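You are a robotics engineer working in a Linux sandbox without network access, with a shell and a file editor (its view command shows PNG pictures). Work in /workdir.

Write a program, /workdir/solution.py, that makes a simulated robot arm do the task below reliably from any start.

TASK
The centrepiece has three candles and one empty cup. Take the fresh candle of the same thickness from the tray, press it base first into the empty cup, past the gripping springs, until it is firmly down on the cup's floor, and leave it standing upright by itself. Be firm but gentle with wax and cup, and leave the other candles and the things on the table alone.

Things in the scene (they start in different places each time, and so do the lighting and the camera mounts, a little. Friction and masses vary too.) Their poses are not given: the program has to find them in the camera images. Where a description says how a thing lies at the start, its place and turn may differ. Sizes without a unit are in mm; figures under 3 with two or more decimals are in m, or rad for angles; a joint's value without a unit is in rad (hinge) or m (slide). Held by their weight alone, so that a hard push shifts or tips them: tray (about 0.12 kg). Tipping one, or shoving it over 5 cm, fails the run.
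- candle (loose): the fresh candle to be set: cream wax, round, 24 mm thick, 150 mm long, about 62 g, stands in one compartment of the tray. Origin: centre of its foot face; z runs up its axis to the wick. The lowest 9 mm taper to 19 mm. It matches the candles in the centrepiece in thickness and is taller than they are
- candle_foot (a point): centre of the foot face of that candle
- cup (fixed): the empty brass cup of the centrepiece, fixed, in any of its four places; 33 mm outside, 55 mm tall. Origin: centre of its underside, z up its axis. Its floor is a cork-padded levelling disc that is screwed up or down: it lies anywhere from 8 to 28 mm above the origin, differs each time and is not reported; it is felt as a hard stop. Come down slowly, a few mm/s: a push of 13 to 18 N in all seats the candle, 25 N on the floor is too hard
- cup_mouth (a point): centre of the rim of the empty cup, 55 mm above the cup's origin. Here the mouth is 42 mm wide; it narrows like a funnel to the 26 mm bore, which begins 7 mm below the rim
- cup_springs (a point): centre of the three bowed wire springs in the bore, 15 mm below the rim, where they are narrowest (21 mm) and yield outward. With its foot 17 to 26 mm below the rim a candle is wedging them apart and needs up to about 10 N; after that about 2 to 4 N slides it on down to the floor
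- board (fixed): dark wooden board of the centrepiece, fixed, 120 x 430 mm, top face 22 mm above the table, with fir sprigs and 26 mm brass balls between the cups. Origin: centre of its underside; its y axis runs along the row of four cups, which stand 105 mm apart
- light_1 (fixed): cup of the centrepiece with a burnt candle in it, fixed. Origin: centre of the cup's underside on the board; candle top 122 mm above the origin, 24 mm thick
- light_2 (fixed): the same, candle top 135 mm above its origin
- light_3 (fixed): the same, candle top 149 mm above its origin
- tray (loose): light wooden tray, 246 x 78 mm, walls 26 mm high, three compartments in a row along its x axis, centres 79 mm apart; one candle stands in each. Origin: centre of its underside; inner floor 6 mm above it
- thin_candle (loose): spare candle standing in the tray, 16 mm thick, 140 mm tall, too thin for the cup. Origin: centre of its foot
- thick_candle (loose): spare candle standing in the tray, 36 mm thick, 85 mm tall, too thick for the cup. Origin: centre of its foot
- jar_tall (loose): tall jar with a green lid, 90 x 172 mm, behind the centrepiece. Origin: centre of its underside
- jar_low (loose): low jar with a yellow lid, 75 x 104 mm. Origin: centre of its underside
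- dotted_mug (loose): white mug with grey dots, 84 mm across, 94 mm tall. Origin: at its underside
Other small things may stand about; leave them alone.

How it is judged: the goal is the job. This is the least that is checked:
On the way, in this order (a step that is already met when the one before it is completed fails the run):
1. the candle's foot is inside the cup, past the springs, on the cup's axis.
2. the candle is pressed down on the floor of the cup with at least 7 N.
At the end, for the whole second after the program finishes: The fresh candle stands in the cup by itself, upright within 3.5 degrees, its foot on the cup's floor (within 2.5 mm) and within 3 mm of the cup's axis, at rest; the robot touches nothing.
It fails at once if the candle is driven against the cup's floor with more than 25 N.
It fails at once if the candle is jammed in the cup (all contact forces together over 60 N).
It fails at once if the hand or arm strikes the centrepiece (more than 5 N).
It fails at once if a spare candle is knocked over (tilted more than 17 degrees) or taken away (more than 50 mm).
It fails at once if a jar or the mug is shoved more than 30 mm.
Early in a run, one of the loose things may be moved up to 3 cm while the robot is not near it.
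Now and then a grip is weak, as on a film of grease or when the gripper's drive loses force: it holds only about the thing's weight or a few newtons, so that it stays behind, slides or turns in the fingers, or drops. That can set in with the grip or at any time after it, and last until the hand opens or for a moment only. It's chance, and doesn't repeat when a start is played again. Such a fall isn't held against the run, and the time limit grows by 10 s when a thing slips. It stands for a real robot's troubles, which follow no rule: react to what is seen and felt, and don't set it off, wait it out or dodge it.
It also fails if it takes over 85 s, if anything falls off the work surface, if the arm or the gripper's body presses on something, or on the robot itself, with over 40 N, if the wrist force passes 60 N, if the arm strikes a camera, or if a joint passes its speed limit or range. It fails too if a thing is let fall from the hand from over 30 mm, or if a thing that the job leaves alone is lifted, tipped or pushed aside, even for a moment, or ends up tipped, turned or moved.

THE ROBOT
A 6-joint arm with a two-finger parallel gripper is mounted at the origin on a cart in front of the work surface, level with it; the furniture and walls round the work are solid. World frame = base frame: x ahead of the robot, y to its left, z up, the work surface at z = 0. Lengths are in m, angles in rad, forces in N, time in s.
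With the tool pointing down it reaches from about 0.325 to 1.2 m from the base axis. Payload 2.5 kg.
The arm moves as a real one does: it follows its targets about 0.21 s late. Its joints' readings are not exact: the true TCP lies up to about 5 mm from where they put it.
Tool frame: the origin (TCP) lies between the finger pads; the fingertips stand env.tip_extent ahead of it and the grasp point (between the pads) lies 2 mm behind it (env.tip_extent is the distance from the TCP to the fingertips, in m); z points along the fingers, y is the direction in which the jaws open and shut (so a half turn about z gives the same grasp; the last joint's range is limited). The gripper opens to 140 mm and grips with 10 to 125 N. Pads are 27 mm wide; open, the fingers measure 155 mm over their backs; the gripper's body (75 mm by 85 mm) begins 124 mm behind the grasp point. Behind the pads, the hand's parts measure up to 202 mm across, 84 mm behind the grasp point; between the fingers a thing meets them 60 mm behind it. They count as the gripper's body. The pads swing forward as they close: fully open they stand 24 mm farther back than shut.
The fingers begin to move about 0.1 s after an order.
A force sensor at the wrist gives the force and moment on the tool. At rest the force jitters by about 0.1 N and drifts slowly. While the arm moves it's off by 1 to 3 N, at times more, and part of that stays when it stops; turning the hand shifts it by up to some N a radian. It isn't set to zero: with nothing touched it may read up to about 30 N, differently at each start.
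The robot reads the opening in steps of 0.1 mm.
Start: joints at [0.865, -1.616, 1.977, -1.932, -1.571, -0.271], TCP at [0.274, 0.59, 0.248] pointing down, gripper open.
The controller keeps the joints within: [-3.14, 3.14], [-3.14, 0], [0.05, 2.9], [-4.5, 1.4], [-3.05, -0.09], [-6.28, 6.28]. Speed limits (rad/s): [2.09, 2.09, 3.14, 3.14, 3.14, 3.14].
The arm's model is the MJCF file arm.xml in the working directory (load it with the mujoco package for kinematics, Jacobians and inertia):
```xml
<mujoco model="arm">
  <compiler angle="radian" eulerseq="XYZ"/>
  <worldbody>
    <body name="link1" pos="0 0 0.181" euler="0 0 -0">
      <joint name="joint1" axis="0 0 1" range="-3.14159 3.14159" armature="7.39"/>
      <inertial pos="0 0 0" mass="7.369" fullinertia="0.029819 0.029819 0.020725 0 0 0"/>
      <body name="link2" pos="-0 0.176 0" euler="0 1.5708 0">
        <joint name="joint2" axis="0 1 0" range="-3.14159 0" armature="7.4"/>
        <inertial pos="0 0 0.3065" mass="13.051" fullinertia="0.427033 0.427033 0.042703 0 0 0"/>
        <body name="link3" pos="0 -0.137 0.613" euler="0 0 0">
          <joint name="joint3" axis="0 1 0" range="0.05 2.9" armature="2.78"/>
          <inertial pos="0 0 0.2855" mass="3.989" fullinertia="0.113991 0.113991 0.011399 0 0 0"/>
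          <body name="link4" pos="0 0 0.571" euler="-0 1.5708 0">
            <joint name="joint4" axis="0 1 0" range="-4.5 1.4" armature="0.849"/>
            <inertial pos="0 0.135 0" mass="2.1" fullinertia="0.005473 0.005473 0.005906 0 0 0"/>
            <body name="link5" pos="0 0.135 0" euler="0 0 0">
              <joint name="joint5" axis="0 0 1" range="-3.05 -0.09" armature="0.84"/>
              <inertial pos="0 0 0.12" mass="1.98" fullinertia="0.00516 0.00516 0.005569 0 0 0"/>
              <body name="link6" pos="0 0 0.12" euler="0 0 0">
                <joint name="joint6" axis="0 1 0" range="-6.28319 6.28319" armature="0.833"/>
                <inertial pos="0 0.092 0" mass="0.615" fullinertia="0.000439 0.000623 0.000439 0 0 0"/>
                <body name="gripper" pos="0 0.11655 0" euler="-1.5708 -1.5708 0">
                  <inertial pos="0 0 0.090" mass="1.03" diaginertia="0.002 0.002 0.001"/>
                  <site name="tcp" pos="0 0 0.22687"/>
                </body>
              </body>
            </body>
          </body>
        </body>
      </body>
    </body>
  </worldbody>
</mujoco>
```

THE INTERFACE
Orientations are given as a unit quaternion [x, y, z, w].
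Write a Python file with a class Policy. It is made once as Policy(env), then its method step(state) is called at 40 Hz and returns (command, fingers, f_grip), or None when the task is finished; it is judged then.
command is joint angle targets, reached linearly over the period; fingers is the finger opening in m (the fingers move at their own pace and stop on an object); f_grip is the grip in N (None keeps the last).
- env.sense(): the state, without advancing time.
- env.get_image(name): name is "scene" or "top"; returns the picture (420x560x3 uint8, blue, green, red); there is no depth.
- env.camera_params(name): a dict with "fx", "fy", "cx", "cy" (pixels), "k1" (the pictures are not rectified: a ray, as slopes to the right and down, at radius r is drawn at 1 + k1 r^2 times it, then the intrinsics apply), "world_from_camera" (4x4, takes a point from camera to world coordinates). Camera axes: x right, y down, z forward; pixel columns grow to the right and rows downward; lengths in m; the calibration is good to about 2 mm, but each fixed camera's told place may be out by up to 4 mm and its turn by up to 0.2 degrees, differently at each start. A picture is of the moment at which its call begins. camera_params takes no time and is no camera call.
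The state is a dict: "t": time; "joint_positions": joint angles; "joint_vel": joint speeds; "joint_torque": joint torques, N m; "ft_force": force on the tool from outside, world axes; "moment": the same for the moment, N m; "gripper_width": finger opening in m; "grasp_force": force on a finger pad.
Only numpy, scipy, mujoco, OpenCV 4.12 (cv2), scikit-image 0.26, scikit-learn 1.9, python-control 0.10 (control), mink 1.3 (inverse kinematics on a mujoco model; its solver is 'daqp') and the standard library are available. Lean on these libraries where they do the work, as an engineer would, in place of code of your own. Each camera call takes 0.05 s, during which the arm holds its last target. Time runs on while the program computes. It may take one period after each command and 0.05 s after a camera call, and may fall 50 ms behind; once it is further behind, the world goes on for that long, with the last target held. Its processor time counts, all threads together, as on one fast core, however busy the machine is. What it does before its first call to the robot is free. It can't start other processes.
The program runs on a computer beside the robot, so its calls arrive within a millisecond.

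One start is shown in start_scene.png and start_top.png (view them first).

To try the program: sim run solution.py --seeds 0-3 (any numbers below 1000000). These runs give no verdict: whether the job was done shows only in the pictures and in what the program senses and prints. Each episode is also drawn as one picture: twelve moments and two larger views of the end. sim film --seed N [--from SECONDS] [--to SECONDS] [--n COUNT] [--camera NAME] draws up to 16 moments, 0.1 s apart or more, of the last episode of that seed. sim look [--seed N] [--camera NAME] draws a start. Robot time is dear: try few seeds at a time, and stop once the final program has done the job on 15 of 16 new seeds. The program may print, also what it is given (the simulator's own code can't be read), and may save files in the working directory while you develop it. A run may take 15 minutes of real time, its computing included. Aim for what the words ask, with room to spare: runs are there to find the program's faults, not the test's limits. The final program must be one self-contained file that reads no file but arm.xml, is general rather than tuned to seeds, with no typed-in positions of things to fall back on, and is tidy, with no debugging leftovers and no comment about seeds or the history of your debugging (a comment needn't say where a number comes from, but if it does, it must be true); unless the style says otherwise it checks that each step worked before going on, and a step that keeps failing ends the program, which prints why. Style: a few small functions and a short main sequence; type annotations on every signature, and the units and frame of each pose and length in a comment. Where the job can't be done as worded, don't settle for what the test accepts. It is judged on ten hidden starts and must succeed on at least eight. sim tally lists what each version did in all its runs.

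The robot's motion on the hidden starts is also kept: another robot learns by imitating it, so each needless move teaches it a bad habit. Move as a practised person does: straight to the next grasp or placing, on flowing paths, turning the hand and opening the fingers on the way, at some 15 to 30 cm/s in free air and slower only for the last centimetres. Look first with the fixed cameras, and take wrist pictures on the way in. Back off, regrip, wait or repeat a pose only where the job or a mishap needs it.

View /workdir/start_scene.png

View /workdir/start_top.png

```bash
cd /workdir; ls -la; sim --help; sim run --help; sim look --help; sim film --help; nproc
```

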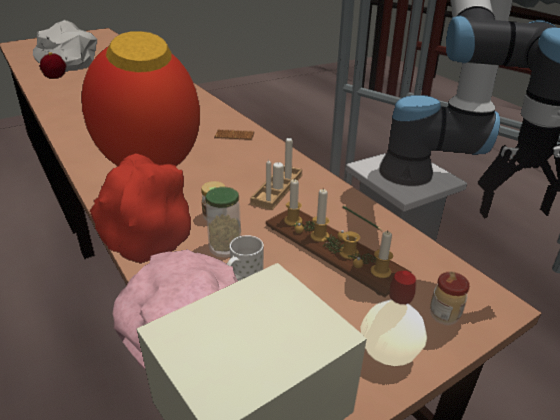

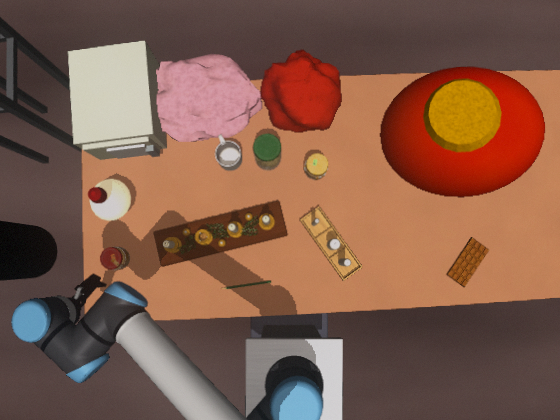

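```text
total 664
drwxr-xr-x  3 agent agent   4096 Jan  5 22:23 .
drwxr-xr-x 23 root  root    4096 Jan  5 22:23 ..
-rw-r--r--  1 agent agent   1916 Jan  1  1970 arm.xml
drwxr-xr-x  2 agent agent   4096 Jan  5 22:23 pics
-rw-r--r--  1 agent agent 320353 Jan  1  1970 start_scene.png
-rw-r--r--  1 agent agent 337339 Jan  1  1970 start_top.png
usage: sim [-h] {run,look,film,tally} ...

positional arguments:
  {run,look,film,tally}

options:
  -h, --help            show this help message and exit
usage: sim run [-h] [--seeds SEEDS] [--film] program

positional arguments:
  program

options:
  -h, --help     show this help message and exit
  --seeds SEEDS
  --film
usage: sim look [-h] [--seed SEED] [--camera CAMERA]

options:
  -h, --help       show this help message and exit
  --seed SEED
  --camera CAMERA
usage: sim film [-h] [--seed SEED] [--from START] [--to STOP] [--n N]
                [--camera CAMERA]

options:
  -h, --help       show this help message and exit
  --seed SEED
  --from START
  --to STOP
  --n N
  --camera CAMERA
4
```

```bash
cd /workdir; mkdir -p data; cat > grab.py <<'E'
import numpy as np, pickle, time, os
class Policy:
    def __init__(s, env):
        d={n:(env.get_image(n),env.camera_params(n)) for n in ('scene','top')}
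        d['second']={n:env.get_image(n) for n in ('scene','top')}
        d['state']=env.sense()
        np.set_printoptions(precision=4,suppress=True)
        k='%d'%(abs(d['top'][1]['world_from_camera'][0][3])*1e7)
        print(k,d['scene'][1],d['top'][1],d['state'],env.tip_extent)
        pickle.dump(d,open('data/%s.pkl'%k,'wb'))
    def step(s,st): return None
E
time sim run grab.py --seeds 0-3; time sim look --seed 4; ls -la data pics
```

```text
seed 0: ran (1.5 s)
  peaks (forces smoothed over 0.04 s; joint_speed as a share of its limit): {'wrist_N': 0.03, 'joint_speed': 0.0}
  printed:
    4086661 {'fx': 481.0831475405336, 'fy': 481.0831475405336, 'cx': 280.25595163875334, 'cy': 205.84947375827232, 'k1': -0.0890169480621844, 'world_from_camera': array([[-0.8465,  0.2883, -0.4476,  1.1554],
           [ 0.5321,  0.4287, -0.7301,  1.0579],
           [-0.0186, -0.8562, -0.5163,  0.7928],
           [ 0.    ,  0.    ,  0.    ,  1.    ]])} {'fx': 527.0540570665553, 'fy': 527.0540570665553, 'cx': 273.8492917396741, 'cy': 208.93421450688146, 'k1': -0.11654101194993965, 'world_from_camera': array([[ 0.0041, -0.9958,  0.0918,  0.4087],
           [-1.    , -0.0042, -0.0012,  0.0686],
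           [ 0.0016, -0.0918, -0.9958,  1.7425],
           [ 0.    ,  0.    ,  0.    ,  1.    ]])} {'t': 0.2, 'joint_positions': array([ 0.865 , -1.6163,  1.9774, -1.9319, -1.5708, -0.271 ]), 'joint_vel': array([-0.0011,  0.0009,  0.0023, -0.0019,  0.0032, -0.0005]), 'joint_torque': array([ -0.0026, -40.4271, -44.5891,  -4.2439,   0.0083,   0.0004]), 'ft_force': array([  5.4444,  10.8916, -18.5362]), 'moment': array([ 0.2569, -0.3325, -0.1156]), 'grasp_force': 0.0, 'gripper_width': 0.13995} 0.017
seed 1: ran (1.5 s)
  peaks (forces smoothed over 0.04 s; joint_speed as a share of its limit): {'wrist_N': 0.03, 'joint_speed': 0.0}
  printed:
    4109159 {'fx': 481.0831475405336, 'fy': 481.0831475405336, 'cx': 280.25595163875334, 'cy': 205.84947375827232, 'k1': -0.0890169480621844, 'world_from_camera': array([[-0.8618,  0.2699, -0.4294,  1.1708],
           [ 0.5072,  0.4568, -0.7308,  1.0757],
           [-0.0011, -0.8476, -0.5306,  0.7973],
           [ 0.    ,  0.    ,  0.    ,  1.    ]])} {'fx': 527.0540570665553, 'fy': 527.0540570665553, 'cx': 273.8492917396741, 'cy': 208.93421450688146, 'k1': -0.11654101194993965, 'world_from_camera': array([[-0.0193, -0.9972,  0.0723,  0.4109],
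           [-0.9998,  0.019 , -0.0057,  0.0572],
           [ 0.0043, -0.0724, -0.9974,  1.7396],
           [ 0.    ,  0.    ,  0.    ,  1.    ]])} {'t': 0.2, 'joint_positions': array([ 0.865 , -1.6163,  1.9774, -1.9319, -1.5708, -0.271 ]), 'joint_vel': array([-0.0006, -0.0009,  0.0004, -0.    ,  0.0009, -0.0019]), 'joint_torque': array([  0.0009, -40.4248, -44.5876,  -4.2468,   0.0049,   0.0062]), 'ft_force': array([  1.5601, -10.4517,  -4.8668]), 'moment': array([-0.1117,  0.0374, -0.1333]), 'grasp_force': 0.0, 'gripper_width': 0.13995} 0.017
seed 2: ran (1.5 s)
  peaks (forces smoothed over 0.04 s; joint_speed as a share of its limit): {'wrist_N': 0.03, 'joint_speed': 0.0}
  printed:
    3954345 {'fx': 481.0831475405336, 'fy': 481.0831475405336, 'cx': 280.25595163875334, 'cy': 205.84947375827232, 'k1': -0.0890169480621844, 'world_from_camera': array([[-0.8624,  0.2634, -0.4324,  1.1514],
           [ 0.5063,  0.4591, -0.73  ,  1.056 ],
           [ 0.0062, -0.8484, -0.5293,  0.8033],
           [ 0.    ,  0.    ,  0.    ,  1.    ]])} {'fx': 527.0540570665553, 'fy': 527.0540570665553, 'cx': 273.8492917396741, 'cy': 208.93421450688146, 'k1': -0.11654101194993965, 'world_from_camera': array([[-0.029 , -0.9956,  0.089 ,  0.3954],
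           [-0.9996,  0.0294,  0.0022,  0.0506],
           [-0.0048, -0.0889, -0.996 ,  1.7662],
           [ 0.    ,  0.    ,  0.    ,  1.    ]])} {'t': 0.2, 'joint_positions': array([ 0.865 , -1.6163,  1.9774, -1.9318, -1.5708, -0.271 ]), 'joint_vel': array([ 0.    , -0.0001,  0.0022, -0.0014,  0.002 , -0.0009]), 'joint_torque': array([ -0.002 , -40.4266, -44.591 ,  -4.2514,   0.0107,   0.0048]), 'ft_force': array([ -0.5447,  -4.1238, -15.9297]), 'moment': array([ 0.1555,  0.2058, -0.0557]), 'grasp_force': 0.0, 'gripper_width': 0.13995} 0.017
seed 3: ran (1.5 s)
  peaks (forces smoothed over 0.04 s; joint_speed as a share of its limit): {'wrist_N': 0.03, 'joint_speed': 0.0}
  printed:
    4109175 {'fx': 481.0831475405336, 'fy': 481.0831475405336, 'cx': 280.25595163875334, 'cy': 205.84947375827232, 'k1': -0.0890169480621844, 'world_from_camera': array([[-0.8598,  0.2549, -0.4426,  1.1603],
           [ 0.5104,  0.4577, -0.728 ,  1.0673],
           [ 0.017 , -0.8518, -0.5236,  0.8075],
           [ 0.    ,  0.    ,  0.    ,  1.    ]])} {'fx': 527.0540570665553, 'fy': 527.0540570665553, 'cx': 273.8492917396741, 'cy': 208.93421450688146, 'k1': -0.11654101194993965, 'world_from_camera': array([[-0.0126, -0.9969,  0.0783,  0.4109],
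           [-0.9999,  0.0128,  0.0023,  0.0501],
           [-0.0033, -0.0783, -0.9969,  1.7616],
           [ 0.    ,  0.    ,  0.    ,  1.    ]])} {'t': 0.2, 'joint_positions': array([ 0.865 , -1.6163,  1.9774, -1.9319, -1.5708, -0.271 ]), 'joint_vel': array([-0.0002, -0.0015, -0.0009, -0.0003,  0.0004, -0.0011]), 'joint_torque': array([ -0.0012, -40.4329, -44.5896,  -4.2469,   0.0048,   0.0025]), 'ft_force': array([ 5.1778, -0.1701,  0.5182]), 'moment': array([-0.0046, -0.0723, -0.0371]), 'grasp_force': 0.0, 'gripper_width': 0.13995} 0.017
4 run
picture: /workdir/pics/look_1.png
data:
total 11048
drwxr-xr-x 2 agent agent    4096 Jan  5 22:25 .
drwxr-xr-x 4 agent agent    4096 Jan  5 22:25 ..
-rw-r--r-- 1 agent agent 2823740 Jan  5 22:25 3954345.pkl
-rw-r--r-- 1 agent agent 2823740 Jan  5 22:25 4086661.pkl
-rw-r--r-- 1 agent agent 2823740 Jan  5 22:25 4109159.pkl
-rw-r--r-- 1 agent agent 2823740 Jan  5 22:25 4109175.pkl

pics:
total 324
drwxr-xr-x 2 agent agent   4096 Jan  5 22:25 .
drwxr-xr-x 4 agent agent   4096 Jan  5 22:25 ..
-rw-r--r-- 1 agent agent 320013 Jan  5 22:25 look_1.png

real	0m6.860s
user	0m0.024s
sys	0m0.004s

real	0m2.541s
user	0m0.020s
sys	0m0.008s
```

```bash
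cd /workdir; mv data/4086661.pkl data/s0.pkl; mv data/4109159.pkl data/s1.pkl; mv data/3954345.pkl data/s2.pkl; mv data/4109175.pkl data/s3.pkl
for s in $(seq 4 23); do sim run grab.py --seeds $s >/dev/null; mv data/[0-9]*.pkl data/s$s.pkl; done
cat > v.py <<'E'
import pickle,cv2,numpy as np
D=[pickle.load(open(f'data/s{i}.pkl','rb')) for i in range(24)]
for n in('scene','top'):
  for k in (0,12):
    cv2.imwrite(f'pics/all_{n}{k}.png',np.vstack([np.hstack([D[k+r*4+c][n][0] for c in range(4)]) for r in range(3)]))
print(np.std(D[0]['top'][0].astype(float)-D[0]['second']['top']))
E
python3 v.py
```

View /workdir/pics/all_scene0.png

View /workdir/pics/all_top0.png

```text
2.171653655808133
```

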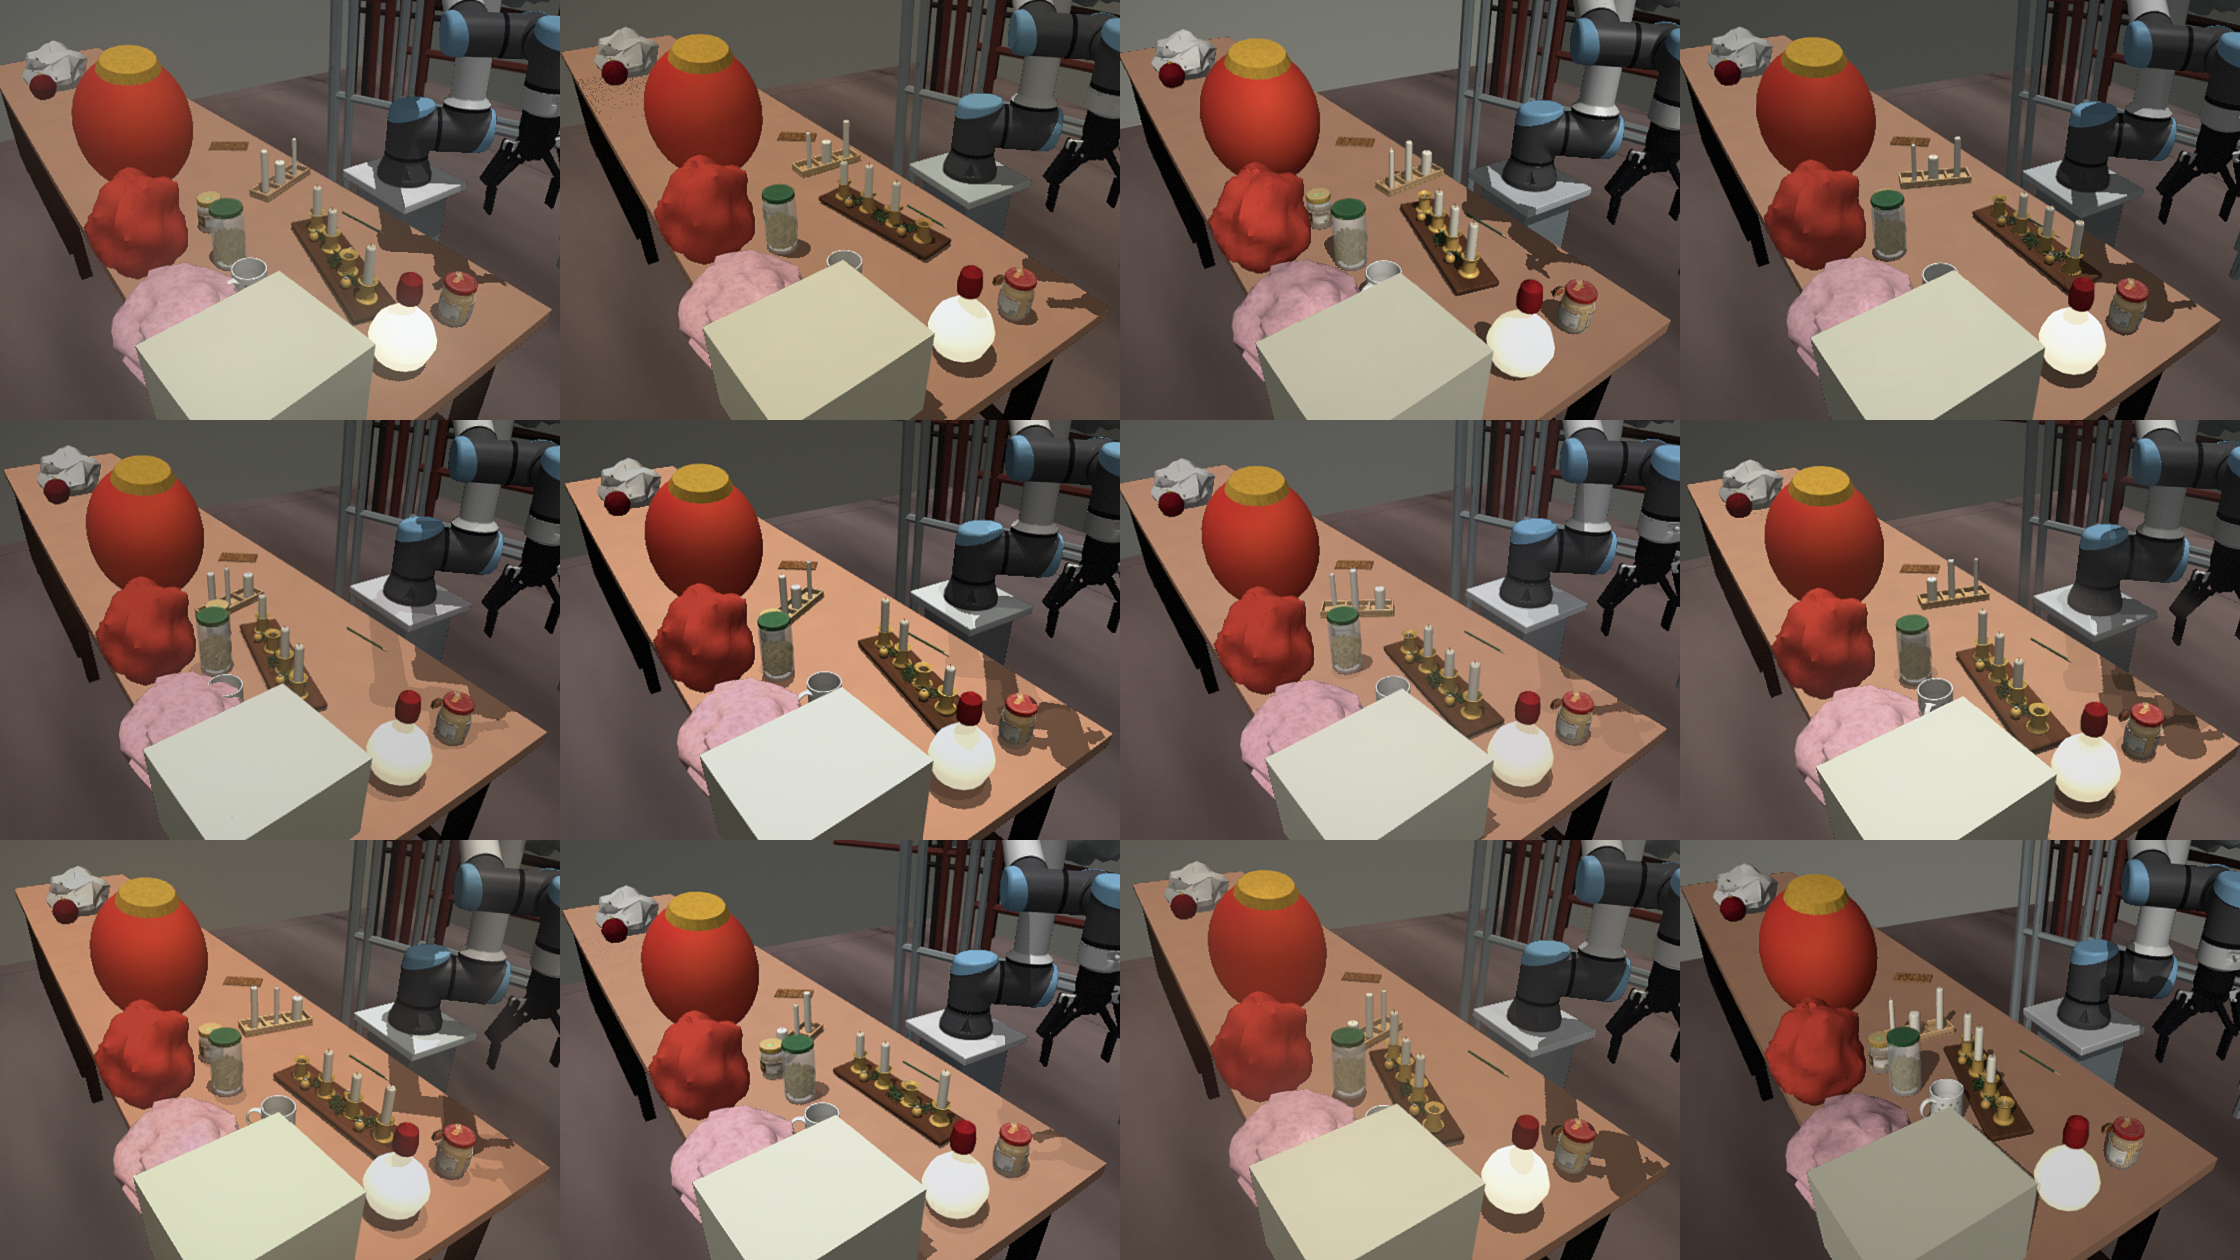

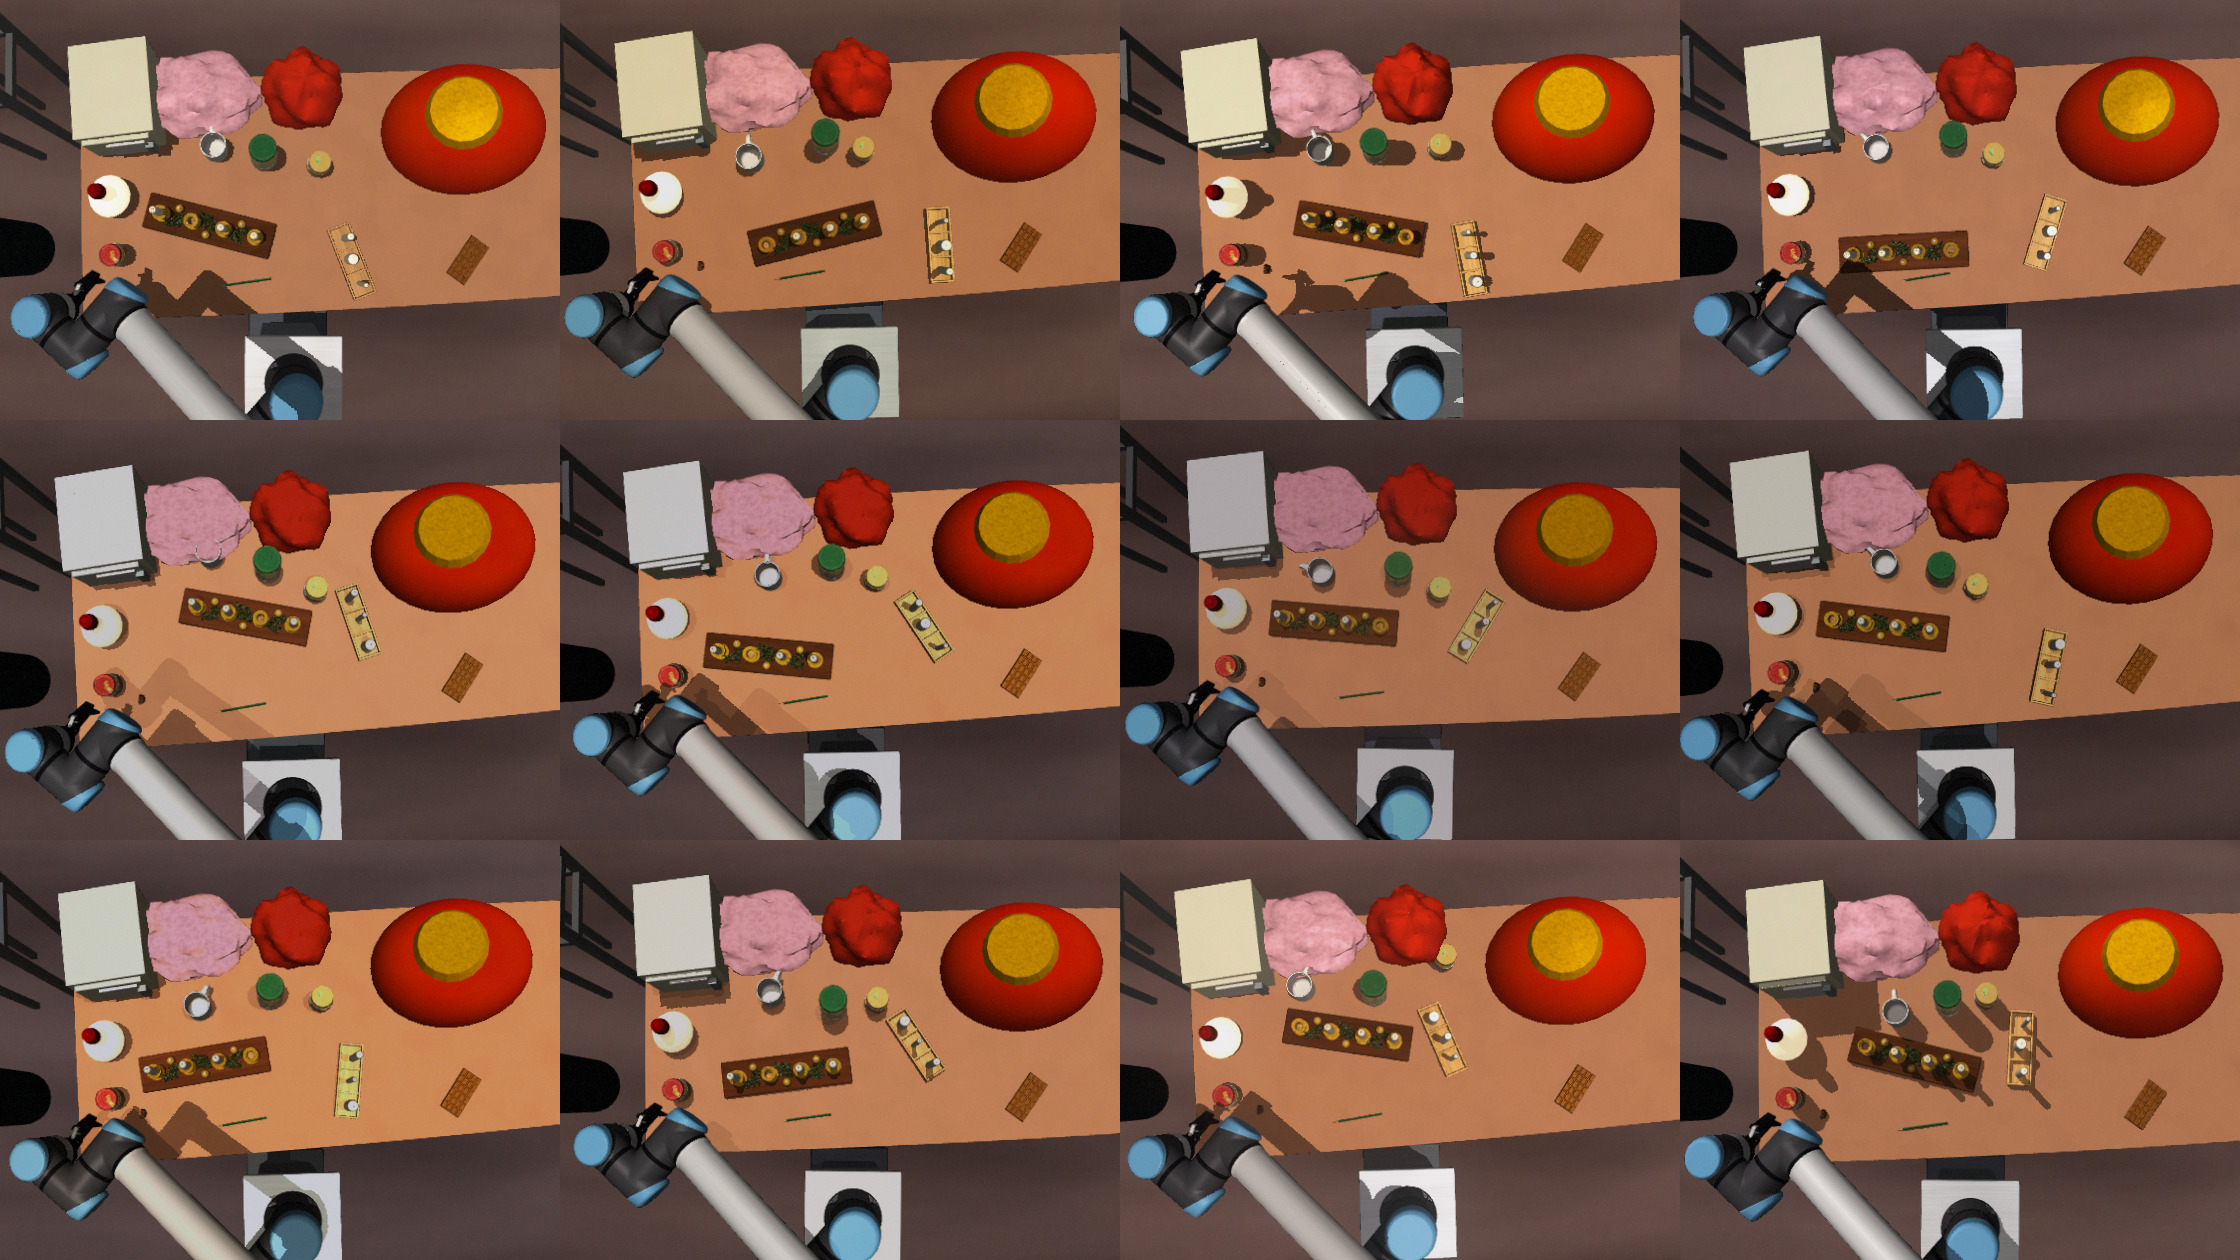

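```bash
cd /workdir; cat > v.py <<'E'
import pickle,cv2,numpy as np
D=[pickle.load(open(f'data/s{i}.pkl','rb')) for i in range(24)]
def z(a,k): return cv2.resize(a,None,fx=k,fy=k,interpolation=cv2.INTER_CUBIC)
ids=[0,1,3,6,8,11]
cv2.imwrite('pics/z_top.png',np.vstack([np.hstack([z(D[ids[r*2+c]]['top'][0][155:305,135:390],4) for c in range(2)]) for r in range(3)]))
cv2.imwrite('pics/z_scene.png',np.vstack([np.hstack([z(D[ids[r*3+c]]['scene'][0][115:325,190:420],3) for c in range(3)]) for r in range(2)]))
E
python3 v.py
```

View /workdir/pics/z_top.png

View /workdir/pics/z_scene.png

View /workdir/pics/all_top12.png

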